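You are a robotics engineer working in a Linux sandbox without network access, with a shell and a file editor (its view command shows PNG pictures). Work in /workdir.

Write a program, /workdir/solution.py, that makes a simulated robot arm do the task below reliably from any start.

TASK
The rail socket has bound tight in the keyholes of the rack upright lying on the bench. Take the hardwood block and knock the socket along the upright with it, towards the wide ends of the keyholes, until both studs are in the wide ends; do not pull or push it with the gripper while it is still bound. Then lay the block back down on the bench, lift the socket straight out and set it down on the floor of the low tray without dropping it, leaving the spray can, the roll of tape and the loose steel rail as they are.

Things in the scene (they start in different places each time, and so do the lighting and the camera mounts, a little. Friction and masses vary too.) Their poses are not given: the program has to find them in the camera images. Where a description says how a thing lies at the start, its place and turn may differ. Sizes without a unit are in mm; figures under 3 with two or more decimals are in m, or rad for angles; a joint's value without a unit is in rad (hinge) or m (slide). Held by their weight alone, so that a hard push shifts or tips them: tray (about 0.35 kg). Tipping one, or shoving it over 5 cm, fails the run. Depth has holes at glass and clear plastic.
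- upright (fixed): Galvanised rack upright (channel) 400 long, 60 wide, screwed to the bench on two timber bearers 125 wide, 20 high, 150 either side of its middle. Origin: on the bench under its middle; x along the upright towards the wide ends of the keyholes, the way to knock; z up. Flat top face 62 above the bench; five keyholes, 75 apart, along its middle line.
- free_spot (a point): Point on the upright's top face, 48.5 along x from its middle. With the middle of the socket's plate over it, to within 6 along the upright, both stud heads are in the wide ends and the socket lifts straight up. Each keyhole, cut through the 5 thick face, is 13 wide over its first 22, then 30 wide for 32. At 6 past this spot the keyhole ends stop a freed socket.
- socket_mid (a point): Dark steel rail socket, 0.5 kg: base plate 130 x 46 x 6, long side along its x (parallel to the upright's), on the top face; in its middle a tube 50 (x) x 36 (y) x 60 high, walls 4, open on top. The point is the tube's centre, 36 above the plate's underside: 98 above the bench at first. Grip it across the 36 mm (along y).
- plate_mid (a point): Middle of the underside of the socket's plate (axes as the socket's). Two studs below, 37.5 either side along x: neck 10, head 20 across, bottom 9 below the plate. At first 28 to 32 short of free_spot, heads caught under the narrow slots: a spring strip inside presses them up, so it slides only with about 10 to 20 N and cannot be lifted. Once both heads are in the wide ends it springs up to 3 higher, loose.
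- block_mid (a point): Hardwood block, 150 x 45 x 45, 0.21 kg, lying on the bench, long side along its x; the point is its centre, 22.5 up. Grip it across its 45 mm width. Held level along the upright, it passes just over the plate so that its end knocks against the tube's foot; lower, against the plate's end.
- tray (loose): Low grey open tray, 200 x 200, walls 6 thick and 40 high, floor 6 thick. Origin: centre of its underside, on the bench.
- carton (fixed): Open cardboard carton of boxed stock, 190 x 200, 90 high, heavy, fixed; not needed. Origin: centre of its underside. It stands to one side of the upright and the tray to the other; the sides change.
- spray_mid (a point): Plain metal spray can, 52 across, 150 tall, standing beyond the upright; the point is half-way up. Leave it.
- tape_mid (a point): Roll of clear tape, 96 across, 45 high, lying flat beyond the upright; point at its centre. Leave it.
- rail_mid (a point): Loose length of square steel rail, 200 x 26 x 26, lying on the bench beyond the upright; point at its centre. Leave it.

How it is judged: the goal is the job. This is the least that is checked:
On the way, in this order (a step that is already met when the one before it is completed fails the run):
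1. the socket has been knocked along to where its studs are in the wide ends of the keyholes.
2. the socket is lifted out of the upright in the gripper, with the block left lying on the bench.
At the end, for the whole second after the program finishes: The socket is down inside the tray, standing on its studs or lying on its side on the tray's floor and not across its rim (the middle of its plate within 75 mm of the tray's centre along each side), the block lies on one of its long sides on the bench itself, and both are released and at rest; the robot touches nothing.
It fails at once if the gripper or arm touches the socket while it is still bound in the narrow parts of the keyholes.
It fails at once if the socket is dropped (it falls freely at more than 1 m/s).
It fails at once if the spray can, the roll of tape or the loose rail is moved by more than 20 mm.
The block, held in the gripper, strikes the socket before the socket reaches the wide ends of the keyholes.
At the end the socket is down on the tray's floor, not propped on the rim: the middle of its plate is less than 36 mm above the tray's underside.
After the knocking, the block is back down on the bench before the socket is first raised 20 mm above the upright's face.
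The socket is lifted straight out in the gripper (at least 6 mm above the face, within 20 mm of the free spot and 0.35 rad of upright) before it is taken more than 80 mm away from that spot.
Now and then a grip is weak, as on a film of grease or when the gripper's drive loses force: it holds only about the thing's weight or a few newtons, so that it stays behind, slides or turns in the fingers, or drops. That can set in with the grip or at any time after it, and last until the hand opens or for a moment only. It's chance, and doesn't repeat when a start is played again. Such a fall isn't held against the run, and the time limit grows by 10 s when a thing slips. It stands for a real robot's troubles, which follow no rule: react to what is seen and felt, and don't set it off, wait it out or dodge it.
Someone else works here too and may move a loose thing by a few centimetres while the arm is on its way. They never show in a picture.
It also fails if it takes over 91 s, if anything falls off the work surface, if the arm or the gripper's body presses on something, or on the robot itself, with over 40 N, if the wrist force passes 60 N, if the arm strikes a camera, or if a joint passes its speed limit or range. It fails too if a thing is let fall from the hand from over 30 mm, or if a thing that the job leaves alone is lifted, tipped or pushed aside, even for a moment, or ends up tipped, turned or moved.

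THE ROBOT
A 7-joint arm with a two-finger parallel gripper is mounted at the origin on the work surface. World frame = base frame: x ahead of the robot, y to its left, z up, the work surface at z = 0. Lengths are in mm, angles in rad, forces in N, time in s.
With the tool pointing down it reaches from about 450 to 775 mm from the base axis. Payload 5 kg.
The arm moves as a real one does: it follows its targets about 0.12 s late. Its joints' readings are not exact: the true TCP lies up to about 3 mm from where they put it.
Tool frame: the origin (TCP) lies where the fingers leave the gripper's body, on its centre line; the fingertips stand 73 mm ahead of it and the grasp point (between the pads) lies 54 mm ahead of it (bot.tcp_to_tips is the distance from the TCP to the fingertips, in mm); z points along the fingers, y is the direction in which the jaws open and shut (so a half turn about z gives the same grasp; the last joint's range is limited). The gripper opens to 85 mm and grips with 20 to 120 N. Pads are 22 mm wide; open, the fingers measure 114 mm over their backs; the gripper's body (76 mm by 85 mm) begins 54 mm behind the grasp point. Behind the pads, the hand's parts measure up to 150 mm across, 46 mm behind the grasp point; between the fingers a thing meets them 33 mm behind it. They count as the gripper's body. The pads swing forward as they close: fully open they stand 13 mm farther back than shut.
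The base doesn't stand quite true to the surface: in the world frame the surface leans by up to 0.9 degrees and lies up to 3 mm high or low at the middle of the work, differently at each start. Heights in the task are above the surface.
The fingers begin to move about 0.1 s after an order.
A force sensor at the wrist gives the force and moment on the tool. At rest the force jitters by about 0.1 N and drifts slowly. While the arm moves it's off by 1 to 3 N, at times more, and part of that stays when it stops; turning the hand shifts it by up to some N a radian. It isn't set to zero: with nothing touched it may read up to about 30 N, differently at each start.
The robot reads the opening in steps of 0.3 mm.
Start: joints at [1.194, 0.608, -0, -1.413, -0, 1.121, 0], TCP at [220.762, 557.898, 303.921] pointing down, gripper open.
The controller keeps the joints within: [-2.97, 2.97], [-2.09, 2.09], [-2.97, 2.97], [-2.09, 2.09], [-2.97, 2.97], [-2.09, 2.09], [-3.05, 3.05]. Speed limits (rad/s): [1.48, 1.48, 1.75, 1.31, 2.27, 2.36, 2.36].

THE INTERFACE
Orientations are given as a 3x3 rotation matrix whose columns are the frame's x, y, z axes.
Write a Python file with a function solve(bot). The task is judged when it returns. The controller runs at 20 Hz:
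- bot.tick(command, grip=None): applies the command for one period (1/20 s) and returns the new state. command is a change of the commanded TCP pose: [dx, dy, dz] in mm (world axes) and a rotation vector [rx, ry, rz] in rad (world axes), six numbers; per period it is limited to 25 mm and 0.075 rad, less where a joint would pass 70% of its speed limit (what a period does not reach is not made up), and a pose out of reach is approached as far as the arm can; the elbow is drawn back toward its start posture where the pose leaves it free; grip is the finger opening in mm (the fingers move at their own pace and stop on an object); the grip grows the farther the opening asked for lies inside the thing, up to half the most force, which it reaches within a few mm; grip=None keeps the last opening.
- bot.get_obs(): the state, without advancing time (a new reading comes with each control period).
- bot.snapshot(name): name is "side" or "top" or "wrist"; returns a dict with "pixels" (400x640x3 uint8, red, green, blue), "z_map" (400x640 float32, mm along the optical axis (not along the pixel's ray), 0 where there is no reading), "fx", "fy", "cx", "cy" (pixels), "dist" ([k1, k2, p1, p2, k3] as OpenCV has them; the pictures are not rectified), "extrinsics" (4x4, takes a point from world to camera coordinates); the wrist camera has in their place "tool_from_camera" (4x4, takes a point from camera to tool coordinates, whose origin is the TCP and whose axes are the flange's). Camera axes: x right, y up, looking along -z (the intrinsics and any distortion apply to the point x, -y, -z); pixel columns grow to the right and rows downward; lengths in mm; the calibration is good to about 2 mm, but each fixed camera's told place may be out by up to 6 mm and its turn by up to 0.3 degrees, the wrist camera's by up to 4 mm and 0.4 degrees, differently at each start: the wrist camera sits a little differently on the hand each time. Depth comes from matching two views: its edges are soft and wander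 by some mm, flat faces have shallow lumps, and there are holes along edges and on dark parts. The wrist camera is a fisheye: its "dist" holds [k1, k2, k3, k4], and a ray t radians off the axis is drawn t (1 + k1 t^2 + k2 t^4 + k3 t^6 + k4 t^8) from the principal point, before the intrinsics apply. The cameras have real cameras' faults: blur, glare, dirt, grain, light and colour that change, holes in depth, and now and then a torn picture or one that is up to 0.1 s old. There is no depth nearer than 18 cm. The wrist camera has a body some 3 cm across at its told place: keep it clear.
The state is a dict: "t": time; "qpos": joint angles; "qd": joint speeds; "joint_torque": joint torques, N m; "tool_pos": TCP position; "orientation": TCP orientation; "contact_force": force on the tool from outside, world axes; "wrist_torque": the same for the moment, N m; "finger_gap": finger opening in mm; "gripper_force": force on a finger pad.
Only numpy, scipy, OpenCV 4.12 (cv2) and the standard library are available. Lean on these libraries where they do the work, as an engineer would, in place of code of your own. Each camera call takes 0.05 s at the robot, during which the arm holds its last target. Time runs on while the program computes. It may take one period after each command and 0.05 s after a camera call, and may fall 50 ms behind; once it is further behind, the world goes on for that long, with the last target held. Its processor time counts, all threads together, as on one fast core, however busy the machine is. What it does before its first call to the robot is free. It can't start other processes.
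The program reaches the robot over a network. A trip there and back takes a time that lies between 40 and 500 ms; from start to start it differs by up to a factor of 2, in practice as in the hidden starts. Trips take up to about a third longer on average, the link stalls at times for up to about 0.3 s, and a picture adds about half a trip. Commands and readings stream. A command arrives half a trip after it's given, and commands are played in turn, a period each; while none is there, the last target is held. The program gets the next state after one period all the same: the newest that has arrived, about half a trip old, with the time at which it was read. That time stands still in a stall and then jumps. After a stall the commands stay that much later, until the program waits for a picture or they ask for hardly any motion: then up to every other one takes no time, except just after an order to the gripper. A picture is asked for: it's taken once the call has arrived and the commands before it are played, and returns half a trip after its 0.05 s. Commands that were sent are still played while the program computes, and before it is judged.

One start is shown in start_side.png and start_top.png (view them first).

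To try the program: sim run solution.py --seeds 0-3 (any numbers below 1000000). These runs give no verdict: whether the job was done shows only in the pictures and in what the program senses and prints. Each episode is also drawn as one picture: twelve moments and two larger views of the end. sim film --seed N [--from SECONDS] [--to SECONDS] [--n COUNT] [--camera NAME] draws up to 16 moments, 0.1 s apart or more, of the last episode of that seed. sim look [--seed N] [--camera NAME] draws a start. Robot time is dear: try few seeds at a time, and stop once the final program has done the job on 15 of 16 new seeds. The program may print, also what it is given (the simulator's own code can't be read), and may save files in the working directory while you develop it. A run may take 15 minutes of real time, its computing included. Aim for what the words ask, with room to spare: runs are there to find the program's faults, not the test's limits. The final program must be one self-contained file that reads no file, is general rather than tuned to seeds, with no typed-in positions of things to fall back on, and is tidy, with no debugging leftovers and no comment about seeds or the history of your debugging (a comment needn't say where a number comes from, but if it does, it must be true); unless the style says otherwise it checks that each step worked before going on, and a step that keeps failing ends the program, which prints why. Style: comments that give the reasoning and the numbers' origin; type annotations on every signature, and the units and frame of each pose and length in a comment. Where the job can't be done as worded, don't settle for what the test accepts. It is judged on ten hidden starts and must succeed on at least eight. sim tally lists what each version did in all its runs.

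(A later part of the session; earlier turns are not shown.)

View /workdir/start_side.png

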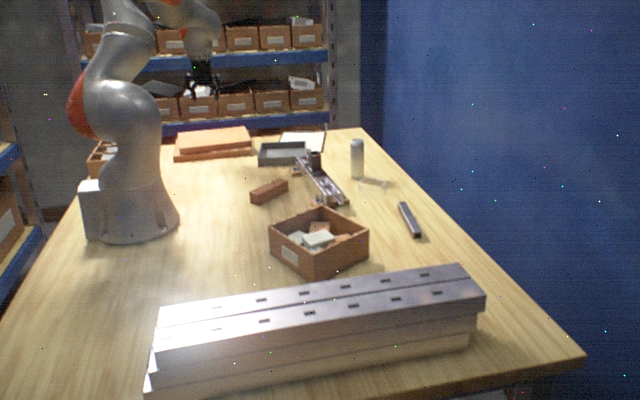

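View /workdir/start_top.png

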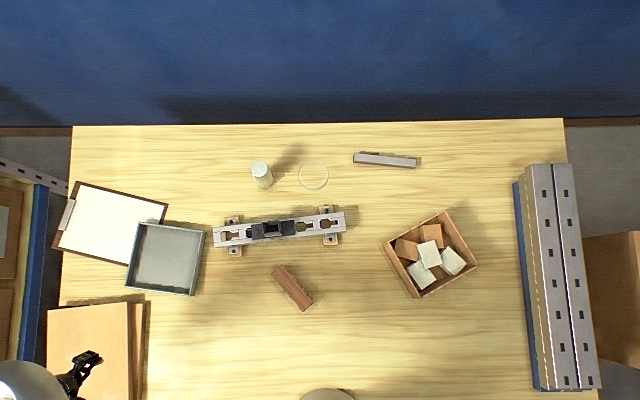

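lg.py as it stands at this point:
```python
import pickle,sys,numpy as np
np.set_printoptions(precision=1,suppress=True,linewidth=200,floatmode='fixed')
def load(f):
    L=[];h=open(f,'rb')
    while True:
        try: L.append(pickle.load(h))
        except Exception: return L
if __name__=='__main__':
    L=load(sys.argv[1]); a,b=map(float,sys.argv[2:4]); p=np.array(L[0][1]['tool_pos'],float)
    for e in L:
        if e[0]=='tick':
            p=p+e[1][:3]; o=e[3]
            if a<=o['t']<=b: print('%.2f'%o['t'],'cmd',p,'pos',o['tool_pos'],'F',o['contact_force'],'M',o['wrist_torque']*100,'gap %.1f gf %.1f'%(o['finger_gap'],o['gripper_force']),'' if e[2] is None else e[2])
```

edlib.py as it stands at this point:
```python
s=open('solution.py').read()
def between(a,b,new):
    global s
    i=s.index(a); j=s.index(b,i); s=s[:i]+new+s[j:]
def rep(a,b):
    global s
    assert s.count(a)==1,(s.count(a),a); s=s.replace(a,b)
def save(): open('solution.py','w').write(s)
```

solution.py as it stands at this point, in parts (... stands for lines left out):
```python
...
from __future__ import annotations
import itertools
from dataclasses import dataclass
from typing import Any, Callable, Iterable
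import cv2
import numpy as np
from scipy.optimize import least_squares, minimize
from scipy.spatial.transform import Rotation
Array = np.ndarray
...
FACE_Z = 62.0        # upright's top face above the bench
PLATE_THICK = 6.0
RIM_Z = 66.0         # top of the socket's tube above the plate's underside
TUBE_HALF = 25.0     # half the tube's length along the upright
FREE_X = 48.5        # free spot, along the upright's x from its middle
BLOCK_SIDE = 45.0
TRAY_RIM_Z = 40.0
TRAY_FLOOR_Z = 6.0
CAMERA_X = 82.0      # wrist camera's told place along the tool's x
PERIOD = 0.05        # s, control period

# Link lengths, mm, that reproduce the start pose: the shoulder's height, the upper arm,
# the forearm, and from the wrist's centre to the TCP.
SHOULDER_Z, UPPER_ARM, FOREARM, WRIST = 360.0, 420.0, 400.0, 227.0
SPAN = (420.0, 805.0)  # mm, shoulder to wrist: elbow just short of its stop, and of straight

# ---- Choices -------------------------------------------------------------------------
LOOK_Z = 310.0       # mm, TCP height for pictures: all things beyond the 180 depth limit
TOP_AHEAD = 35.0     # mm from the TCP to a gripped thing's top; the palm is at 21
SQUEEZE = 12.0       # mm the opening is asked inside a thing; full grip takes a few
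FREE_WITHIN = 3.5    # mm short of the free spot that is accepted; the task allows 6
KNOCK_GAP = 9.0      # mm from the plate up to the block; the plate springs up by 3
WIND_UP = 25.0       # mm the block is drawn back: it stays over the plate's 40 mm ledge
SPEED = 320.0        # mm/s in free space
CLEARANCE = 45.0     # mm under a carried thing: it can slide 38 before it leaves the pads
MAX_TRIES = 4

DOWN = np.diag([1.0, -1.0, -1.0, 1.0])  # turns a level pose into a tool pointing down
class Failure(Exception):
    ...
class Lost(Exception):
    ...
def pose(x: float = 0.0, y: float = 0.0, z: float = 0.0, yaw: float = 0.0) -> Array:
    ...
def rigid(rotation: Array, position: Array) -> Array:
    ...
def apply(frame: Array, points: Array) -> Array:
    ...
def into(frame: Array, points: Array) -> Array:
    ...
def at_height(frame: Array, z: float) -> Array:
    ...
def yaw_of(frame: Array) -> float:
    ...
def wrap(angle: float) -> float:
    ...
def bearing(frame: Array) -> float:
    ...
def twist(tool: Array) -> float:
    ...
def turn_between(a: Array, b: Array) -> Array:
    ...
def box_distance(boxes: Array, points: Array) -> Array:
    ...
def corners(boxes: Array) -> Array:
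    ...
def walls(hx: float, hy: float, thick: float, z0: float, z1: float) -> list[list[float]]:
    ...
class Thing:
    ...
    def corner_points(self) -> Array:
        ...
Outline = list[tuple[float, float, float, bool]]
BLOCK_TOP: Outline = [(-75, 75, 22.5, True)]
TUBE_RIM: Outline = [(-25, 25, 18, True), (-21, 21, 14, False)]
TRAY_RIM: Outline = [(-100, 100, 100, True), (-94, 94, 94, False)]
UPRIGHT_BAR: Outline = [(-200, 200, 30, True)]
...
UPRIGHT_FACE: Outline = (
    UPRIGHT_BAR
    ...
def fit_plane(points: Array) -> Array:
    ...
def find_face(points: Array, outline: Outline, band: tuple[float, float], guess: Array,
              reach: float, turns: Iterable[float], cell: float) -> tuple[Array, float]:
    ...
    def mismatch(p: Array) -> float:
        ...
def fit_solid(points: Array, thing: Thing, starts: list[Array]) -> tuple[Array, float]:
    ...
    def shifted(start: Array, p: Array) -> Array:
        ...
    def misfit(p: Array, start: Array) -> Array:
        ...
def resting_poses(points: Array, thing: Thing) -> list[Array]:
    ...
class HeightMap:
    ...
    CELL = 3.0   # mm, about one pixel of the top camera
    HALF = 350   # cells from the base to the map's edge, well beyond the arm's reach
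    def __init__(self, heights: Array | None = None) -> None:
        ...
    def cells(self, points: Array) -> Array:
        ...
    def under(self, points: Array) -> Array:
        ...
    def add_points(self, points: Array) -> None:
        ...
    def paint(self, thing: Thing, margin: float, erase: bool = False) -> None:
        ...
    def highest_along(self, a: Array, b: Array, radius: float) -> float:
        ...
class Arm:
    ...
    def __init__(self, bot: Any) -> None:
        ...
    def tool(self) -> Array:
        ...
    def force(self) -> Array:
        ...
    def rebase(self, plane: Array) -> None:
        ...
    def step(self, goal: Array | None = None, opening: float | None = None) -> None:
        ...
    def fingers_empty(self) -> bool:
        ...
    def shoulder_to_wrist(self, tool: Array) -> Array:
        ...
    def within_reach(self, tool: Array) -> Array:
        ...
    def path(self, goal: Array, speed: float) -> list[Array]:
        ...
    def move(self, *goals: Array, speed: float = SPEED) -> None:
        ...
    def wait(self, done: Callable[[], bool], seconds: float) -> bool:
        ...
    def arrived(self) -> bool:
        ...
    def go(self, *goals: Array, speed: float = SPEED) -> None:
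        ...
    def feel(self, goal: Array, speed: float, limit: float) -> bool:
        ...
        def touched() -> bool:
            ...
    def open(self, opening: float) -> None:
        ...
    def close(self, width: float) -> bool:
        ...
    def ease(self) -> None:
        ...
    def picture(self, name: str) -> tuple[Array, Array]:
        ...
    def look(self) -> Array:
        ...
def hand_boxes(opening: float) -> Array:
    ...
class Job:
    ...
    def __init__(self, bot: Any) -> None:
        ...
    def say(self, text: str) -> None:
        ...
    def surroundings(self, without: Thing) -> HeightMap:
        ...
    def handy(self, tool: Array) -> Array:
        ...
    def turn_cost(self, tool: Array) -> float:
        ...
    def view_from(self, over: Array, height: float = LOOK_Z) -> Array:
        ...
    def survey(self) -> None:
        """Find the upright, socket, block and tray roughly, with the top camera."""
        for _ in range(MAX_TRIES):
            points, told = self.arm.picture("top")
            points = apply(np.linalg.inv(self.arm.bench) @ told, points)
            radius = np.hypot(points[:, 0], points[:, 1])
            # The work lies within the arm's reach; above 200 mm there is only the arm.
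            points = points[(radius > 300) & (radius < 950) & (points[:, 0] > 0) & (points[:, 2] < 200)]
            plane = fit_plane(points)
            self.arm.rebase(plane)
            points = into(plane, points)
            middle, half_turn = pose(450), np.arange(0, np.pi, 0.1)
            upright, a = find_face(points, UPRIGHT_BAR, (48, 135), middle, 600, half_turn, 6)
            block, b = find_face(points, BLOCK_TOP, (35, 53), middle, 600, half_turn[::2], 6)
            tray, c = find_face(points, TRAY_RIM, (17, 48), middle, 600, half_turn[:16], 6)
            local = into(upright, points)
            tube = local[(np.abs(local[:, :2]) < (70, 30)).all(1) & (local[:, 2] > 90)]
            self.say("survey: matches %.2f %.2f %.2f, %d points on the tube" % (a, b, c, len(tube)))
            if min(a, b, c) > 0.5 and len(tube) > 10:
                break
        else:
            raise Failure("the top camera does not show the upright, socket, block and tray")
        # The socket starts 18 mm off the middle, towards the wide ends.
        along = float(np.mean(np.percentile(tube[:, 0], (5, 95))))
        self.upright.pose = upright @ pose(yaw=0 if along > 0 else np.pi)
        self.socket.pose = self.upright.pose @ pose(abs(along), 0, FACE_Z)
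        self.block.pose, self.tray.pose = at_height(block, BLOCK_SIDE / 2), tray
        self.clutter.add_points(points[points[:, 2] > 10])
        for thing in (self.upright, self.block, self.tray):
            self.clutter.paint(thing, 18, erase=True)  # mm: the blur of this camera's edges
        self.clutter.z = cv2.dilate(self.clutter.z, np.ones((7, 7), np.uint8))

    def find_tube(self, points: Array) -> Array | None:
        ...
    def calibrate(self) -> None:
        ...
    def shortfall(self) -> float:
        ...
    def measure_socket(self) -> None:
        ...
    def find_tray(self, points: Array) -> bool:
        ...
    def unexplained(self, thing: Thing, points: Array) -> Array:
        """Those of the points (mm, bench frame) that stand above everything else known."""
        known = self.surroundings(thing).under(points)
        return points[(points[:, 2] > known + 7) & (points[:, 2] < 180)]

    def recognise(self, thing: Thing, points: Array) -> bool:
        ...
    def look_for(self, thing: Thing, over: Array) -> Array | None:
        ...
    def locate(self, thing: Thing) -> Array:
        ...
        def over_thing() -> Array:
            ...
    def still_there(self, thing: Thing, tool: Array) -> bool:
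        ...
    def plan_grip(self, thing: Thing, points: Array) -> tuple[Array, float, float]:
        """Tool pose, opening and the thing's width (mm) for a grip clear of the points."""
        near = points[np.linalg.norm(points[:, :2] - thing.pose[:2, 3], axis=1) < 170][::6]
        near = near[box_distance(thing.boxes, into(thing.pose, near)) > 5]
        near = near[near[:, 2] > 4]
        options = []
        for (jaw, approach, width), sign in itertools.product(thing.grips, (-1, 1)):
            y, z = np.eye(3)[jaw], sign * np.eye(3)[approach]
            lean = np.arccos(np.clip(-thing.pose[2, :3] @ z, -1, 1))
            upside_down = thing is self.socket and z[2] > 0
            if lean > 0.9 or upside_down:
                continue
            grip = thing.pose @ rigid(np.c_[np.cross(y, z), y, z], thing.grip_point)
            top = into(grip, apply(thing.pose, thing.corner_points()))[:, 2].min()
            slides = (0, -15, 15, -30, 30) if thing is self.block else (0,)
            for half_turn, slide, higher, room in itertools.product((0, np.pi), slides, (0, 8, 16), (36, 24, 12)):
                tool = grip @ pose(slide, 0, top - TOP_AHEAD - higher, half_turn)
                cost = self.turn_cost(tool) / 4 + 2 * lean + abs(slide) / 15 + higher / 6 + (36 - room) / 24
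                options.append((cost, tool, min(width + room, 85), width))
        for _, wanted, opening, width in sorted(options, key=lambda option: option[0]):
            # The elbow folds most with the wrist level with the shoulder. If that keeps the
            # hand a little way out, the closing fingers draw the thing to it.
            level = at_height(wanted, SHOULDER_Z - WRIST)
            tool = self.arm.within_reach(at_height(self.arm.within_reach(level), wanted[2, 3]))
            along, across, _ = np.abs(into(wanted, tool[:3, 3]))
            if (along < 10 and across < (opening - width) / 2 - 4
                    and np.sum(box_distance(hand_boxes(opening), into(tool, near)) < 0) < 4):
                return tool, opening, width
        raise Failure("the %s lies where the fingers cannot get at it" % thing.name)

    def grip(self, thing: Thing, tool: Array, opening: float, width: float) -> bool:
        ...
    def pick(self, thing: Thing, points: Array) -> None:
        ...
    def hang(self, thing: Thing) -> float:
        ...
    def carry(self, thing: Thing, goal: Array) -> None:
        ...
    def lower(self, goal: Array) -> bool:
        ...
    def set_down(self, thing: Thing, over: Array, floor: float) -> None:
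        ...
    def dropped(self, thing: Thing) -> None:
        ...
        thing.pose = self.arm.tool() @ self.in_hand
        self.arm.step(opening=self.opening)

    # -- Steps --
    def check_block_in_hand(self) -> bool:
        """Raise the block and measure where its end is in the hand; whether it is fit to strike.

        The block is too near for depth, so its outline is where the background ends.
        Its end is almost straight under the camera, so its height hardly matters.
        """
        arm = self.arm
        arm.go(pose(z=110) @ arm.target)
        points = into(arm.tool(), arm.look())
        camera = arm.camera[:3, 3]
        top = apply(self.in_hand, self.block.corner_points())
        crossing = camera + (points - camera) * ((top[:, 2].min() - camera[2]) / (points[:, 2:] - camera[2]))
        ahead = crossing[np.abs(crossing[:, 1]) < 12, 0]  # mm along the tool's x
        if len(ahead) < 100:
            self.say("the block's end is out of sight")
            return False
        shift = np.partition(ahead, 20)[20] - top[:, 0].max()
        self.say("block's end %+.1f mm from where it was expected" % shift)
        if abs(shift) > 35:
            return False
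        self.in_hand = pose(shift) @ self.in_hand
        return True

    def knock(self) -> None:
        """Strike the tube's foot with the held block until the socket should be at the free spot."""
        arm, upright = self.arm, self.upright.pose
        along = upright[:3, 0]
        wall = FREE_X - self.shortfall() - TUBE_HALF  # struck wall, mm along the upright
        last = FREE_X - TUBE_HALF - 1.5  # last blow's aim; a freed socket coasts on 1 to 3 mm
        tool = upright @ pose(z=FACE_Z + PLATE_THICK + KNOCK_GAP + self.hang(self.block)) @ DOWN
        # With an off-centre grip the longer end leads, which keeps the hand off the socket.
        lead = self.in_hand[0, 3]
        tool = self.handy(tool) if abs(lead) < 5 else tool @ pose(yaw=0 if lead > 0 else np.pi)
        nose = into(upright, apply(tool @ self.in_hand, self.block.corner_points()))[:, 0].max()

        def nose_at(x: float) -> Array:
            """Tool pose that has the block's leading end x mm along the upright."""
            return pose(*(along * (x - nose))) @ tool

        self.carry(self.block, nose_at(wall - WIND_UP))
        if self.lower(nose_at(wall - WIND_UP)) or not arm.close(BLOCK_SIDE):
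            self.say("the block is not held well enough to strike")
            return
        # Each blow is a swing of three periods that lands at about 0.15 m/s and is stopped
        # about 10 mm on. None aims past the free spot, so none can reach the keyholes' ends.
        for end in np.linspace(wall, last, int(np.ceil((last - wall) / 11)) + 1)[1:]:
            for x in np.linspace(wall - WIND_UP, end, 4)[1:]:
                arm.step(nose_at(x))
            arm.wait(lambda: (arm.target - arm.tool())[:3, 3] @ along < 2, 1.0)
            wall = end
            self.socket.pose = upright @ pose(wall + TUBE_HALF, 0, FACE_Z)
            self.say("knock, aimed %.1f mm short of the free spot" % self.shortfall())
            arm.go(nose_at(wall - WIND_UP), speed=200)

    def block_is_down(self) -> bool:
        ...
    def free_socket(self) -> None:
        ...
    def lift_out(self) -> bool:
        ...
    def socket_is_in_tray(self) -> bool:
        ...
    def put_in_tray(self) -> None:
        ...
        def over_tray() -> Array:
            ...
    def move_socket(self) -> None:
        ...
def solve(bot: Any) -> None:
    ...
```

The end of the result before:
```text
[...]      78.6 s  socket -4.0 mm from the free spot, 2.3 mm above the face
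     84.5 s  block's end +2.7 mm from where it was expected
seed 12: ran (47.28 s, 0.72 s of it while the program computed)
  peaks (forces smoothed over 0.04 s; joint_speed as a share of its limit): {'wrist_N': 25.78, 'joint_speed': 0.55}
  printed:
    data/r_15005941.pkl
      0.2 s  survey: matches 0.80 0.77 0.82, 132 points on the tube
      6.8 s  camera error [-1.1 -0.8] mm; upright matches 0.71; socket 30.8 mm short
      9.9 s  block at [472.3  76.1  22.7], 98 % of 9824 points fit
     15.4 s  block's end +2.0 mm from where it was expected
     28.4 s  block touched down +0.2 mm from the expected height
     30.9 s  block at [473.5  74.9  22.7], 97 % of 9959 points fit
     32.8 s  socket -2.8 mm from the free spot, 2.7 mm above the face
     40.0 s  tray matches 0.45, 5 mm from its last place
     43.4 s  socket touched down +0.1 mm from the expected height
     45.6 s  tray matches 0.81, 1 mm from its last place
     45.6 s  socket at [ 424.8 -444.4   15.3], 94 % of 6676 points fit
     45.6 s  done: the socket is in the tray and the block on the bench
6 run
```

```bash
cd /workdir; python3 lg.py data/r_14583897.pkl 8.5 9.5 | cut -c1-70;  python3 lg.py data/r_14583809.pkl 7.25 7.35 | cut -c1-70
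cat > ed.py <<'E'
from edlib import *
between('''        The block is too near for depth''','''        self.say("block's end''','''        The block is too near for depth, so its outline is where the background ends.
        Its end is almost straight under the camera, so its height hardly matters.
        """
        arm = self.arm
        arm.go(pose(z=110) @ arm.target)
        points = into(arm.tool(), arm.look())  # mm, tool frame, as is all below
        camera = arm.camera[:3, 3]
        outer = apply(self.in_hand, self.block.corner_points())
        # A ray that reaches the background passes ahead of both the top and the bottom edge.
        top, bottom = (camera + (points - camera) * (z - camera[2]) / (points[:, 2:] - camera[2])
                       for z in (outer[:, 2].min(), outer[:, 2].max()))
        ahead = np.minimum(top[:, 0], bottom[:, 0])[np.abs(top[:, 1]) < 12]
        if len(ahead) < 100:
            self.say("the block's end is out of sight")
            return False
        shift = np.partition(ahead, 20)[20] - outer[:, 0].max()  # ignores 20 stray pixels
''')
rep('''        last = FREE_X - TUBE_HALF - 1.5  # last blow's aim; a freed socket coasts on 1 to 3 mm
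''','''        # A freed socket was seen to coast up to 5 mm past a full blow, so the last one aims
        # 2 mm short. A tap to make up a few mm aims at the spot itself.
        last = FREE_X - TUBE_HALF - (2 if self.shortfall() > 10 else 0)
''')
rep('FREE_WITHIN = 3.5 ','FREE_WITHIN = 4.0 ')
rep('''        return points[(points[:, 2] > known + 7) & (points[:, 2] < 180)]''','''        off_base = np.hypot(points[:, 0], points[:, 1]) > BASE_RADIUS
        return points[(points[:, 2] > known + 7) & (points[:, 2] < 180) & off_base]''')
rep('(radius > 300)','(radius > BASE_RADIUS)')
rep('''SPAN = (420.0''','''BASE_RADIUS = 250.0    # mm; what is seen nearer the base's axis is the robot itself
SPAN = (420.0''')
rep('(36, 24, 12)','(40, 26, 12)'); rep('(36 - room) / 24','(40 - room) / 28')
save()
E
python3 ed.py; sed -i "s/f='data\/r_%d.pkl'%(int(_tm.time()\*1000)%10\*\*8)/f='data\/r_%d.pkl'%(int(_tm.time()*1e6)%10**11)/" wrap.txt
cat solution.py wrap.txt > dev.py; sim run dev.py --seeds 11 | grep -v -e drawn; cat solution.py
```

```text
8.52 cmd [448.5  40.6 232.1] pos [454.3  54.7 284.6] F [ -3.4  -4.1 -1
8.57 cmd [447.0  36.9 218.0] pos [453.2  51.6 272.9] F [ -2.4  -3.9 -1
8.62 cmd [445.8  33.8 206.2] pos [451.8  48.2 259.9] F [ -3.9  -4.1 -2
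8.66 cmd [444.8  31.2 196.7] pos [450.7  45.2 248.5] F [ -2.3  -3.0 -1
8.72 cmd [444.1  29.4 189.7] pos [448.9  40.9 232.3] F [ -2.5  -3.9 -2
8.77 cmd [443.6  28.1 184.9] pos [447.5  37.4 219.3] F [ -3.4  -4.0 -2
8.82 cmd [443.3  27.5 182.6] pos [446.2  34.4 208.2] F [ -3.5  -5.1 -2
8.87 cmd [443.3  27.5 182.6] pos [445.1  32.0 199.3] F [ -3.8  -4.2 -1
8.92 cmd [443.3  27.5 182.6] pos [444.3  30.1 192.4] F [ -4.0  -4.0 -2
8.97 cmd [443.3  27.5 182.6] pos [443.8  28.8 187.5] F [ -4.0  -4.3 -2
9.02 cmd [443.3  27.5 182.6] pos [443.5  28.0 184.8] F [ -4.3  -4.2 -1
9.06 cmd [443.3  27.5 182.6] pos [443.3  27.7 183.6] F [ -3.6  -4.1 -1
9.12 cmd [443.3  27.5 182.6] pos [443.3  27.5 182.9] F [ -3.4  -3.6 -1
9.17 cmd [443.3  27.5 182.6] pos [443.3  27.5 182.7] F [ -3.5  -3.9 -1
9.22 cmd [443.3  27.5 182.6] pos [443.3  27.5 182.6] F [ -3.4  -3.6 -1
9.47 cmd [443.3  27.5 185.0] pos [443.3  27.5 182.6] F [ -3.6  -3.7 -1
7.28 cmd [446.1 -46.8 306.5] pos [471.8   4.1 306.8] F [ 5.4 -2.2 -0.6
7.32 cmd [440.5 -58.1 306.4] pos [467.1  -5.3 306.8] F [ 4.7 -2.9  0.6
7.32 cmd [434.9 -69.4 306.3] pos [467.1  -5.3 306.8] F [ 4.7 -2.9  0.6
seed 11: ran (50.13 s, 0.78 s of it while the program computed)
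  peaks (forces smoothed over 0.04 s; joint_speed as a share of its limit): {'wrist_N': 26.44, 'joint_speed': 0.55}
  printed:
    data/r_15115994747.pkl
      0.2 s  survey: matches 0.82 0.76 0.80, 123 points on the tube
      6.9 s  camera error [ 3.1 -1.5] mm; upright matches 0.72; socket 31.0 mm short
     10.4 s  block at [414.9  91.7  22.4], 98 % of 9762 points fit
     15.8 s  block's end +0.1 mm from where it was expected
     21.6 s  knock, aimed 21.3 mm short of the free spot
     22.8 s  knock, aimed 11.7 mm short of the free spot
     24.0 s  knock, aimed 2.0 mm short of the free spot
     30.7 s  block touched down -0.1 mm from the expected height
     33.1 s  block at [416.3  91.3  22.4], 98 % of 9741 points fit
     34.6 s  socket -1.7 mm from the free spot, 2.3 mm above the face
     42.1 s  tray matches 0.42, 9 mm from its last place
     45.8 s  socket touched down +0.1 mm from the expected height
     48.4 s  tray matches 0.79, 2 mm from its last place
     48.4 s  socket at [508.1 420.3  15.7], 96 % of 6619 points fit
     48.4 s  done: the socket is in the tray and the block on the bench
1 run
"""Knock a bound rail socket free with a hardwood block, then put it in the tray.

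Plan: survey the bench with the top camera; measure the upright and the socket with
the wrist camera from two opposite sides, which also calibrates that camera; knock
the socket along; lay the block down; measure the socket again, and grip it only if
it is seen to be free; set it down in the tray. A thing that slips from the fingers
is looked for and picked up again.

Units are mm, rad, N and s. A pose is a 4x4 matrix that takes points from the thing's
own frame to the bench frame, unless its comment names other frames. The bench frame
is the robot's base frame, tilted and raised so that the bench is the plane z = 0.
"""
from __future__ import annotations

import itertools
from dataclasses import dataclass
from typing import Any, Callable, Iterable

import cv2
import numpy as np
from scipy.optimize import least_squares, minimize
from scipy.spatial.transform import Rotation

Array = np.ndarray

# ---- Sizes from the task, mm ---------------------------------------------------------
FACE_Z = 62.0        # upright's top face above the bench
PLATE_THICK = 6.0
RIM_Z = 66.0         # top of the socket's tube above the plate's underside
TUBE_HALF = 25.0     # half the tube's length along the upright
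FREE_X = 48.5        # free spot, along the upright's x from its middle
BLOCK_SIDE = 45.0
TRAY_RIM_Z = 40.0
TRAY_FLOOR_Z = 6.0
CAMERA_X = 82.0      # wrist camera's told place along the tool's x
PERIOD = 0.05        # s, control period

# Link lengths, mm, that reproduce the start pose: the shoulder's height, the upper arm,
# the forearm, and from the wrist's centre to the TCP.
SHOULDER_Z, UPPER_ARM, FOREARM, WRIST = 360.0, 420.0, 400.0, 227.0
BASE_RADIUS = 250.0    # mm; what is seen nearer the base's axis is the robot itself
SPAN = (420.0, 805.0)  # mm, shoulder to wrist: elbow just short of its stop, and of straight

# ---- Choices -------------------------------------------------------------------------
LOOK_Z = 310.0       # mm, TCP height for pictures: all things beyond the 180 depth limit
TOP_AHEAD = 35.0     # mm from the TCP to a gripped thing's top; the palm is at 21
SQUEEZE = 12.0       # mm the opening is asked inside a thing; full grip takes a few
FREE_WITHIN = 4.0    # mm short of the free spot that is accepted; the task allows 6
KNOCK_GAP = 9.0      # mm from the plate up to the block; the plate springs up by 3
WIND_UP = 25.0       # mm the block is drawn back: it stays over the plate's 40 mm ledge
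SPEED = 320.0        # mm/s in free space
CLEARANCE = 45.0     # mm under a carried thing: it can slide 38 before it leaves the pads
MAX_TRIES = 4

DOWN = np.diag([1.0, -1.0, -1.0, 1.0])  # turns a level pose into a tool pointing down


class Failure(Exception):
    """The job cannot go on; the text says why."""


class Lost(Exception):
    """The held thing has left the fingers."""


# ---- Geometry ------------------------------------------------------------------------
def pose(x: float = 0.0, y: float = 0.0, z: float = 0.0, yaw: float = 0.0) -> Array:
    """Level pose at (x, y, z) mm, turned by yaw rad about z."""
    c, s = np.cos(yaw), np.sin(yaw)
    return np.array([[c, -s, 0, x], [s, c, 0, y], [0, 0, 1, z], [0, 0, 0, 1.0]])


def rigid(rotation: Array, position: Array) -> Array:
    """Pose from a 3x3 rotation and a position in mm."""
    frame = np.eye(4)
    frame[:3, :3], frame[:3, 3] = rotation, position
    return frame


def apply(frame: Array, points: Array) -> Array:
    """Points (mm) of a frame, expressed in its parent."""
    return points @ frame[:3, :3].T + frame[:3, 3]


def into(frame: Array, points: Array) -> Array:
    """Points (mm) of a frame's parent, expressed in the frame."""
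    return (points - frame[:3, 3]) @ frame[:3, :3]


def at_height(frame: Array, z: float) -> Array:
    """The same pose moved to height z mm."""
    return pose(z=z - frame[2, 3]) @ frame


def yaw_of(frame: Array) -> float:
    """Heading of the frame's x axis, rad."""
    return float(np.arctan2(frame[1, 0], frame[0, 0]))


def wrap(angle: float) -> float:
    """The angle brought into -pi..pi."""
    return (angle + np.pi) % (2 * np.pi) - np.pi


def bearing(frame: Array) -> float:
    """Direction of the frame's origin as seen from the robot's base, rad."""
    return float(np.arctan2(frame[1, 3], frame[0, 3]))


def twist(tool: Array) -> float:
    """Heading of the tool's x from straight outwards, rad: about minus the last joint."""
    return wrap(yaw_of(tool) - bearing(tool))


def turn_between(a: Array, b: Array) -> Array:
    """Smallest 3x3 rotation that takes direction a to direction b."""
    return Rotation.align_vectors([b], [a])[0].as_matrix()


def box_distance(boxes: Array, points: Array) -> Array:
    """Signed distance (mm) of points from a union of boxes, rows (centre, half sizes)."""
    q = np.abs(points[:, None] - boxes[:, :3]) - boxes[:, 3:]
    return (np.linalg.norm(np.maximum(q, 0), axis=2) + np.minimum(q.max(2), 0)).min(1)


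def corners(boxes: Array) -> Array:
    """The corners of the boxes, mm, shape (boxes, 8, 3)."""
    signs = np.array(list(itertools.product((-1, 1), repeat=3)))
    return boxes[:, None, :3] + signs * boxes[:, None, 3:]


def walls(hx: float, hy: float, thick: float, z0: float, z1: float) -> list[list[float]]:
    """Boxes of a rectangular tube with outer half sizes hx, hy, from z0 to z1; mm."""
    z, hz, t = (z0 + z1) / 2, (z1 - z0) / 2, thick / 2
    return ([[s * (hx - t), 0, z, t, hy, hz] for s in (-1, 1)]
            + [[0, s * (hy - t), z, hx, t, hz] for s in (-1, 1)])


@dataclass
class Thing:
    """A thing's shape in its own frame (mm, as the task defines it) and where it is."""
    name: str
    boxes: Array                                # rows (centre, half sizes)
    grip_point: tuple[float, ...] = (0, 0, 0)   # middle of the part that is gripped
    grips: tuple[tuple[int, int, float], ...] = ()  # (jaw axis, approach axis, width)
    pose: Array | None = None                   # bench frame

    def corner_points(self) -> Array:
        """All corners, mm, in the thing's own frame."""
        return corners(self.boxes).reshape(-1, 3)


# Outlines of level faces: rectangles (x0, x1, half width, solid) painted in turn, mm.
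Outline = list[tuple[float, float, float, bool]]
BLOCK_TOP: Outline = [(-75, 75, 22.5, True)]
TUBE_RIM: Outline = [(-25, 25, 18, True), (-21, 21, 14, False)]
TRAY_RIM: Outline = [(-100, 100, 100, True), (-94, 94, 94, False)]
UPRIGHT_BAR: Outline = [(-200, 200, 30, True)]
# The keyholes are 54 long and centred on multiples of 75. The socket's plate lies
# within the height band of the face and covers those in the middle.
UPRIGHT_FACE: Outline = (
    UPRIGHT_BAR
    + [(x - 27, x - 5, 6.5, False) for x in range(-150, 151, 75)]
    + [(x - 5, x + 27, 15, False) for x in range(-150, 151, 75)]
    + [(-46.5, 83.5, 23, True)])


# ---- Perception ----------------------------------------------------------------------
def fit_plane(points: Array) -> Array:
    """Frame whose z = 0 is the bench, in the frame of the points (mm, bench near z = 0)."""
    near = points[np.abs(points[:, 2]) < 25][::5]
    if len(near) < 500:
        raise Failure("the bench cannot be seen")
    rows = np.c_[near[:, :2], np.ones(len(near))]
    slope = np.array([0, 0, np.median(near[:, 2])])
    for band in (10, 6, 4, 3, 3):  # mm; narrowing sheds whatever lies on the bench
        keep = np.abs(rows @ slope - near[:, 2]) < band
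        slope = np.linalg.lstsq(rows[keep], near[keep, 2], rcond=None)[0]
    normal = np.array([-slope[0], -slope[1], 1.0])
    return rigid(turn_between(np.array([0, 0, 1.0]), normal), np.array([0, 0, slope[2]]))


def find_face(points: Array, outline: Outline, band: tuple[float, float], guess: Array,
              reach: float, turns: Iterable[float], cell: float) -> tuple[Array, float]:
    """Level pose (z = 0) of a face, and how well it matches (1 is perfect).

    The points between the heights `band` are drawn into a plan view of `cell` mm
    squares. The outline is sought within `reach` mm of the pose `guess`, turned from
    it by each of `turns` rad. Only its edges carry weight, equally inside and outside,
    so a partly hidden face is still placed without bias.
    """
    soft = max(3.0, 2 * cell)  # mm, width of the weighted strip along the edges
    half = int((np.hypot(outline[0][1], outline[0][2]) + 3 * soft) / cell)
    fine = 4  # the outline is drawn oversampled, for edges between the cells
    axis = (np.arange((2 * half + 1) * fine) - (fine - 1) / 2) / fine * cell - half * cell
    drawn = np.zeros((len(axis), len(axis)), np.float32)
    for x0, x1, width, solid in outline:
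        drawn[np.ix_(np.abs(axis) < width, (axis > x0) & (axis < x1))] = solid
    mask = cv2.resize(drawn, (2 * half + 1,) * 2, interpolation=cv2.INTER_AREA)
    weights = mask - cv2.GaussianBlur(mask, (0, 0), soft / cell)
    weights /= (weights * mask).sum()

    middle = half + int(reach / cell)
    level = points[(points[:, 2] > band[0]) & (points[:, 2] < band[1])]
    index = np.round(into(guess, level)[:, :2] / cell).astype(int) + middle
    index = index[((index >= 0) & (index <= 2 * middle)).all(1)]
    plan = np.zeros((2 * middle + 1,) * 2, np.float32)
    plan[index[:, 1], index[:, 0]] = 1
    plan = cv2.morphologyEx(plan, cv2.MORPH_CLOSE, np.ones((3, 3), np.uint8))
    plan = cv2.GaussianBlur(plan, (0, 0), 0.8)

    found = []
    for turn in turns:
        spin = cv2.getRotationMatrix2D((half, half), -np.degrees(turn), 1)
        scores = cv2.matchTemplate(plan, cv2.warpAffine(weights, spin, weights.shape), cv2.TM_CCORR)
        _, best, _, (col, row) = cv2.minMaxLoc(scores)
        found.append((best, col + half, row + half, turn * half))

    def mismatch(p: Array) -> float:
        """Minus the match at p = (column, row, turn as an arc), in cells."""
        warp = (pose(p[0], p[1], 0, p[2] / half) @ pose(-half, -half))[:2, [0, 1, 3]]
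        seen = cv2.warpAffine(plan, warp, weights.shape, flags=cv2.INTER_CUBIC | cv2.WARP_INVERSE_MAP)
        return -float(np.vdot(seen, weights))

    start = np.array(max(found)[1:])
    simplex = np.vstack([start, start + np.eye(3)])
    fit = minimize(mismatch, start, method="Nelder-Mead",
                   options={"initial_simplex": simplex, "xatol": 0.1, "fatol": 1e-3})
    x, y = (fit.x[:2] - middle) * cell
    return at_height(guess @ pose(x, y, 0, fit.x[2] / half), 0.0), -float(fit.fun)


def fit_solid(points: Array, thing: Thing, starts: list[Array]) -> tuple[Array, float]:
    """Pose in any attitude that lays the thing's surface through the points (mm), from
    the best of several starting poses, and the share of the points within 2.5 mm."""
    sample = points[np.linspace(0, len(points) - 1, 400).astype(int)]
    outer, top = thing.corner_points(), np.percentile(points[:, 2], 99.5)

    def shifted(start: Array, p: Array) -> Array:
        """The start moved by p[:3] mm and turned by p[3:] mm of arc at a 50 mm radius."""
        return start @ rigid(Rotation.from_rotvec(p[3:] / 50).as_matrix(), p[:3])

    def misfit(p: Array, start: Array) -> Array:
        """Distances of the points; how far the thing is sunk into the bench, and how far
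        its top is from the highest points; a weak pull to the start. All in mm."""
        frame = shifted(start, p)
        heights = apply(frame, outer)[:, 2]
        return np.r_[box_distance(thing.boxes, into(frame, sample)), np.minimum(heights + 3, 0),
                     np.full(20, max(heights.max() - top - 1, 0)), 0.02 * p]

    fits = [(least_squares(misfit, np.zeros(6), args=(start,), loss="soft_l1", x_scale=10.0,
                           ftol=2e-3, max_nfev=25), start) for start in starts]
    fit, start = min(fits, key=lambda pair: pair[0].cost)
    return shifted(start, fit.x), float(np.mean(np.abs(fit.fun[:len(sample)]) < 2.5))


def resting_poses(points: Array, thing: Thing) -> list[Array]:
    """Starting poses for fit_solid: each side up, along and across the points' length."""
    (x, y), (a, b), degrees = cv2.minAreaRect(points[:, :2].astype(np.float32))
    yaw = np.radians(degrees) + (0 if a > b else np.pi / 2)
    top = np.percentile(points[:, 2], 98)
    starts, shapes = [], set()
    for turn in Rotation.create_group("O"):  # the 24 ways to set down a cube
        outer = turn.apply(thing.corner_points())
        shape = frozenset(map(tuple, np.round(outer)))
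< truncated lines 305-755 >
...find_tray(points)
        return points if self.recognise(thing, points) else None

    def locate(self, thing: Thing) -> Array:
        """Find a loose thing at or around its last place; the points seen (mm, bench frame)."""

        def over_thing() -> Array:
            """Tool pose over the thing, along its length."""
            return self.handy(pose(*thing.pose[:2, 3], 0, yaw_of(thing.pose)) @ DOWN)

        last = over_thing()
        for dx, dy in ((0, 0), (0, 0), (100, 0), (-100, 0), (0, 130), (0, -130)):  # mm, tool frame
            over = last @ pose(dx, dy)
            points = self.look_for(thing, over)
            # Far off the middle of the view a part may be cut off: look again from above it.
            if points is not None and np.linalg.norm((thing.pose - over)[:2, 3]) > 30:
                points = self.look_for(thing, over_thing())
            if points is not None:
                return points
        raise Failure("the %s cannot be found" % thing.name)

    def still_there(self, thing: Thing, tool: Array) -> bool:
        """Come towards the gripping pose `tool` as far as depth allows, and check the thing.

        Someone may have moved it while the hand was on its way.
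        """
        self.arm.go(tool @ pose(z=-103))  # puts the thing's top 208 mm from the camera
        new = self.unexplained(thing, self.arm.look()[::3])
        distance = box_distance(thing.boxes, into(thing.pose, new))
        on_it, beside = np.sum(distance < 4), np.sum((distance >= 4) & (distance < 25))
        if on_it > 300 and beside < 0.1 * on_it:
            return True
        self.say("the %s is no longer where it was seen" % thing.name)
        return False

    # -- Handling --
    def plan_grip(self, thing: Thing, points: Array) -> tuple[Array, float, float]:
        """Tool pose, opening and the thing's width (mm) for a grip clear of the points."""
        near = points[np.linalg.norm(points[:, :2] - thing.pose[:2, 3], axis=1) < 170][::6]
        near = near[box_distance(thing.boxes, into(thing.pose, near)) > 5]
        near = near[near[:, 2] > 4]
        options = []
        for (jaw, approach, width), sign in itertools.product(thing.grips, (-1, 1)):
            y, z = np.eye(3)[jaw], sign * np.eye(3)[approach]
            lean = np.arccos(np.clip(-thing.pose[2, :3] @ z, -1, 1))
            upside_down = thing is self.socket and z[2] > 0
            if lean > 0.9 or upside_down:
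                continue
            grip = thing.pose @ rigid(np.c_[np.cross(y, z), y, z], thing.grip_point)
            top = into(grip, apply(thing.pose, thing.corner_points()))[:, 2].min()
            slides = (0, -15, 15, -30, 30) if thing is self.block else (0,)
            for half_turn, slide, higher, room in itertools.product((0, np.pi), slides, (0, 8, 16), (40, 26, 12)):
                tool = grip @ pose(slide, 0, top - TOP_AHEAD - higher, half_turn)
                cost = self.turn_cost(tool) / 4 + 2 * lean + abs(slide) / 15 + higher / 6 + (40 - room) / 28
                options.append((cost, tool, min(width + room, 85), width))
        for _, wanted, opening, width in sorted(options, key=lambda option: option[0]):
            # The elbow folds most with the wrist level with the shoulder. If that keeps the
            # hand a little way out, the closing fingers draw the thing to it.
            level = at_height(wanted, SHOULDER_Z - WRIST)
            tool = self.arm.within_reach(at_height(self.arm.within_reach(level), wanted[2, 3]))
            along, across, _ = np.abs(into(wanted, tool[:3, 3]))
            if (along < 10 and across < (opening - width) / 2 - 4
                    and np.sum(box_distance(hand_boxes(opening), into(tool, near)) < 0) < 4):
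                return tool, opening, width
        raise Failure("the %s lies where the fingers cannot get at it" % thing.name)

    def grip(self, thing: Thing, tool: Array, opening: float, width: float) -> bool:
        """Come down to the tool pose, fingers `opening` mm apart, and close on a thing
        `width` mm wide; whether it is held."""
        arm = self.arm
        self.opening = opening
        arm.step(opening=opening)
        above = tool @ pose(z=-50)  # fingertips at least 12 mm short of the thing's top
        arm.go(above)
        if not arm.feel(tool, 90, 10):
            if arm.close(width):
                self.in_hand = np.linalg.inv(tool) @ thing.pose
                # Closing has centred the thing between the jaws.
                self.in_hand[1, 3] -= apply(self.in_hand, np.array(thing.grip_point))[1]
                return True
            arm.open(opening)
        self.say("no firm hold on the %s" % thing.name)
        arm.move(above)
        return False

    def pick(self, thing: Thing, points: Array) -> None:
        """Grip a loose thing that has just been located among the points (mm, bench frame)."""
        for _ in range(MAX_TRIES):
            tool, opening, width = self.plan_grip(thing, points)
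            if self.still_there(thing, tool) and self.grip(thing, tool, opening, width):
                return
            points = self.locate(thing)
        raise Failure("the %s cannot be gripped" % thing.name)

    def hang(self, thing: Thing) -> float:
        """How far the held thing reaches beyond the TCP, mm along the tool's z."""
        return float(apply(self.in_hand, thing.corner_points())[:, 2].max())

    def carry(self, thing: Thing, goal: Array) -> None:
        """Bring the held thing over the tool pose `goal`, as low as the way allows."""
        here = self.arm.target
        sweep = np.linalg.norm(apply(self.in_hand, thing.corner_points())[:, :2], axis=1).max()
        clear = self.surroundings(thing).highest_along(here, goal, sweep + 5) + CLEARANCE
        height = max(clear + self.hang(thing), goal[2, 3], here[2, 3])
        self.arm.move(at_height(here, height), at_height(goal, height), speed=280)

    def lower(self, goal: Array) -> bool:
        """Bring the held thing down to the tool pose, with a slack grip over the last
        40 mm in case it hangs lower than thought; whether it touched something."""
        self.arm.go(pose(z=40) @ goal)
        self.arm.ease()
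        return self.arm.feel(goal, 40, 5)

    def set_down(self, thing: Thing, over: Array, floor: float) -> None:
        """Lower the held thing at the tool pose `over` until it is felt to rest on a
        surface about `floor` mm high, and let go."""
        arm = self.arm
        rest = at_height(over, floor + self.hang(thing))
        touched = self.lower(pose(z=4) @ rest) or arm.feel(pose(z=-6) @ rest, 8, 4)
        self.say("%s %s %+.1f mm from the expected height"
                 % (thing.name, "touched down" if touched else "felt nothing down to", (arm.tool() - rest)[2, 3]))
        thing.pose = rest @ self.in_hand
        arm.open(self.opening)

    def dropped(self, thing: Thing) -> None:
        """Note that the thing fell from about where the hand is now."""
        self.say("the %s slipped from the fingers" % thing.name)
        thing.pose = self.arm.tool() @ self.in_hand
        self.arm.step(opening=self.opening)

    # -- Steps --
    def check_block_in_hand(self) -> bool:
        """Raise the block and measure where its end is in the hand; whether it is fit to strike.

        The block is too near for depth, so its outline is where the background ends.
        Its end is almost straight under the camera, so its height hardly matters.
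        """
        arm = self.arm
        arm.go(pose(z=110) @ arm.target)
        points = into(arm.tool(), arm.look())  # mm, tool frame, as is all below
        camera = arm.camera[:3, 3]
        outer = apply(self.in_hand, self.block.corner_points())
        # A ray that reaches the background passes ahead of both the top and the bottom edge.
        top, bottom = (camera + (points - camera) * (z - camera[2]) / (points[:, 2:] - camera[2])
                       for z in (outer[:, 2].min(), outer[:, 2].max()))
        ahead = np.minimum(top[:, 0], bottom[:, 0])[np.abs(top[:, 1]) < 12]
        if len(ahead) < 100:
            self.say("the block's end is out of sight")
            return False
        shift = np.partition(ahead, 20)[20] - outer[:, 0].max()  # ignores 20 stray pixels
        self.say("block's end %+.1f mm from where it was expected" % shift)
        if abs(shift) > 35:
            return False
        self.in_hand = pose(shift) @ self.in_hand
        return True

    def knock(self) -> None:
        """Strike the tube's foot with the held block until the socket should be at the free spot."""
        arm, upright = self.arm, self.upright.pose
        along = upright[:3, 0]
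        wall = FREE_X - self.shortfall() - TUBE_HALF  # struck wall, mm along the upright
        # A freed socket was seen to coast up to 5 mm past a full blow, so the last one aims
        # 2 mm short. A tap to make up a few mm aims at the spot itself.
        last = FREE_X - TUBE_HALF - (2 if self.shortfall() > 10 else 0)
        tool = upright @ pose(z=FACE_Z + PLATE_THICK + KNOCK_GAP + self.hang(self.block)) @ DOWN
        # With an off-centre grip the longer end leads, which keeps the hand off the socket.
        lead = self.in_hand[0, 3]
        tool = self.handy(tool) if abs(lead) < 5 else tool @ pose(yaw=0 if lead > 0 else np.pi)
        nose = into(upright, apply(tool @ self.in_hand, self.block.corner_points()))[:, 0].max()

        def nose_at(x: float) -> Array:
            """Tool pose that has the block's leading end x mm along the upright."""
            return pose(*(along * (x - nose))) @ tool

        self.carry(self.block, nose_at(wall - WIND_UP))
        if self.lower(nose_at(wall - WIND_UP)) or not arm.close(BLOCK_SIDE):
            self.say("the block is not held well enough to strike")
            return
        # Each blow is a swing of three periods that lands at about 0.15 m/s and is stopped
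        # about 10 mm on. None aims past the free spot, so none can reach the keyholes' ends.
        for end in np.linspace(wall, last, int(np.ceil((last - wall) / 11)) + 1)[1:]:
            for x in np.linspace(wall - WIND_UP, end, 4)[1:]:
                arm.step(nose_at(x))
            arm.wait(lambda: (arm.target - arm.tool())[:3, 3] @ along < 2, 1.0)
            wall = end
            self.socket.pose = upright @ pose(wall + TUBE_HALF, 0, FACE_Z)
            self.say("knock, aimed %.1f mm short of the free spot" % self.shortfall())
            arm.go(nose_at(wall - WIND_UP), speed=200)

    def block_is_down(self) -> bool:
        """Whether the block, as last seen, lies flat on the bench itself."""
        heights = np.sort(apply(self.block.pose, self.block.corner_points())[:, 2])
        return bool(heights[3] < 5 and heights[-1] < BLOCK_SIDE + 5)

    def free_socket(self) -> None:
        """Knock until the socket is seen to be free and the block to lie on the bench."""
        home = None  # tool pose at which the block was first gripped: the bench is free there
        points = self.locate(self.block)
        for _ in range(MAX_TRIES):
            self.pick(self.block, points)
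            if home is None:
                home = self.arm.target
            struck = False
            try:
                if self.shortfall() > FREE_WITHIN and self.check_block_in_hand():
                    struck = True
                    self.knock()
                over = self.handy(pose(*home[:2, 3], 0, yaw_of(home)) @ DOWN)
                self.carry(self.block, over)
                self.set_down(self.block, over, 0)
            except Lost:
                self.dropped(self.block)
            points = self.locate(self.block)
            if struck:
                self.measure_socket()
            if self.shortfall() <= FREE_WITHIN and self.block_is_down():
                return
        raise Failure("the socket is not free, or the block not on the bench, after several tries")

    def lift_out(self) -> bool:
        """Grip the freed socket and lift it straight out; whether it was gripped."""
        # On the upright's middle line the studs have the most play, 5 mm to each side.
        x, _, z = into(self.upright.pose, self.socket.pose[:3, 3])
        self.socket.pose = self.upright.pose @ pose(x, 0, z)
        tool = self.handy(self.socket.pose @ pose(z=RIM_Z + TOP_AHEAD) @ DOWN)
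        if not self.grip(self.socket, tool, 62, 36):
            return False
        if self.arm.feel(pose(z=14) @ tool, 25, 25):  # the studs are 9 long
            self.arm.go(tool)
            self.arm.open(self.opening)
            self.arm.go(pose(z=80) @ tool)
            raise Failure("the socket catches in the keyholes")
        return True

    def socket_is_in_tray(self) -> bool:
        """Whether the socket, as last seen, is down on the tray's floor."""
        plate = into(self.tray.pose, self.socket.pose[:3, 3])
        outer = into(self.tray.pose, apply(self.socket.pose, self.socket.corner_points()))
        return bool(np.abs(plate[:2]).max() < 70 and plate[2] < 33 and np.abs(outer[:, :2]).max() < 97)

    def put_in_tray(self) -> None:
        """Carry the held socket to the tray, look where that is now, and set the socket down."""
        arm = self.arm

        def over_tray() -> Array:
            """Tool pose that centres the socket over the tray, square to its walls."""
            ways = [self.tray.pose @ pose(yaw=k * np.pi / 2) @ DOWN for k in range(4)]
            return min(ways, key=self.turn_cost) @ pose(*-self.in_hand[:2, 3])

        # From 35 mm further on and 180 up, three walls show past the socket, just in range.
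        view = at_height(over_tray() @ pose(35), 180)
        self.carry(self.socket, view)
        for higher in (0, 30, 60, 90):  # mm
            arm.go(pose(z=higher) @ view)
            if self.find_tray(arm.look()):
                self.set_down(self.socket, over_tray(), TRAY_FLOOR_Z)
                return
        raise Failure("the tray is not seen")

    def move_socket(self) -> None:
        """Take the freed socket to the tray, from wherever it may fall, until it is seen in it."""
        points = None
        for _ in range(MAX_TRIES):
            try:
                if points is not None:
                    self.pick(self.socket, points)
                if points is not None or self.lift_out():
                    self.put_in_tray()
            except Lost:
                self.dropped(self.socket)
            points = self.locate(self.socket)
            if self.socket_is_in_tray():
                return
        raise Failure("the socket is not in the tray after several tries")


def solve(bot: Any) -> None:
    """Do the job, or print why it had to be given up."""
    job = Job(bot)
    try:
        job.survey()
        job.calibrate()
        job.free_socket()
        job.move_socket()
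        job.say("done: the socket is in the tray and the block on the bench")
    except Failure as why:
        job.say("gave up: %s" % why)
```

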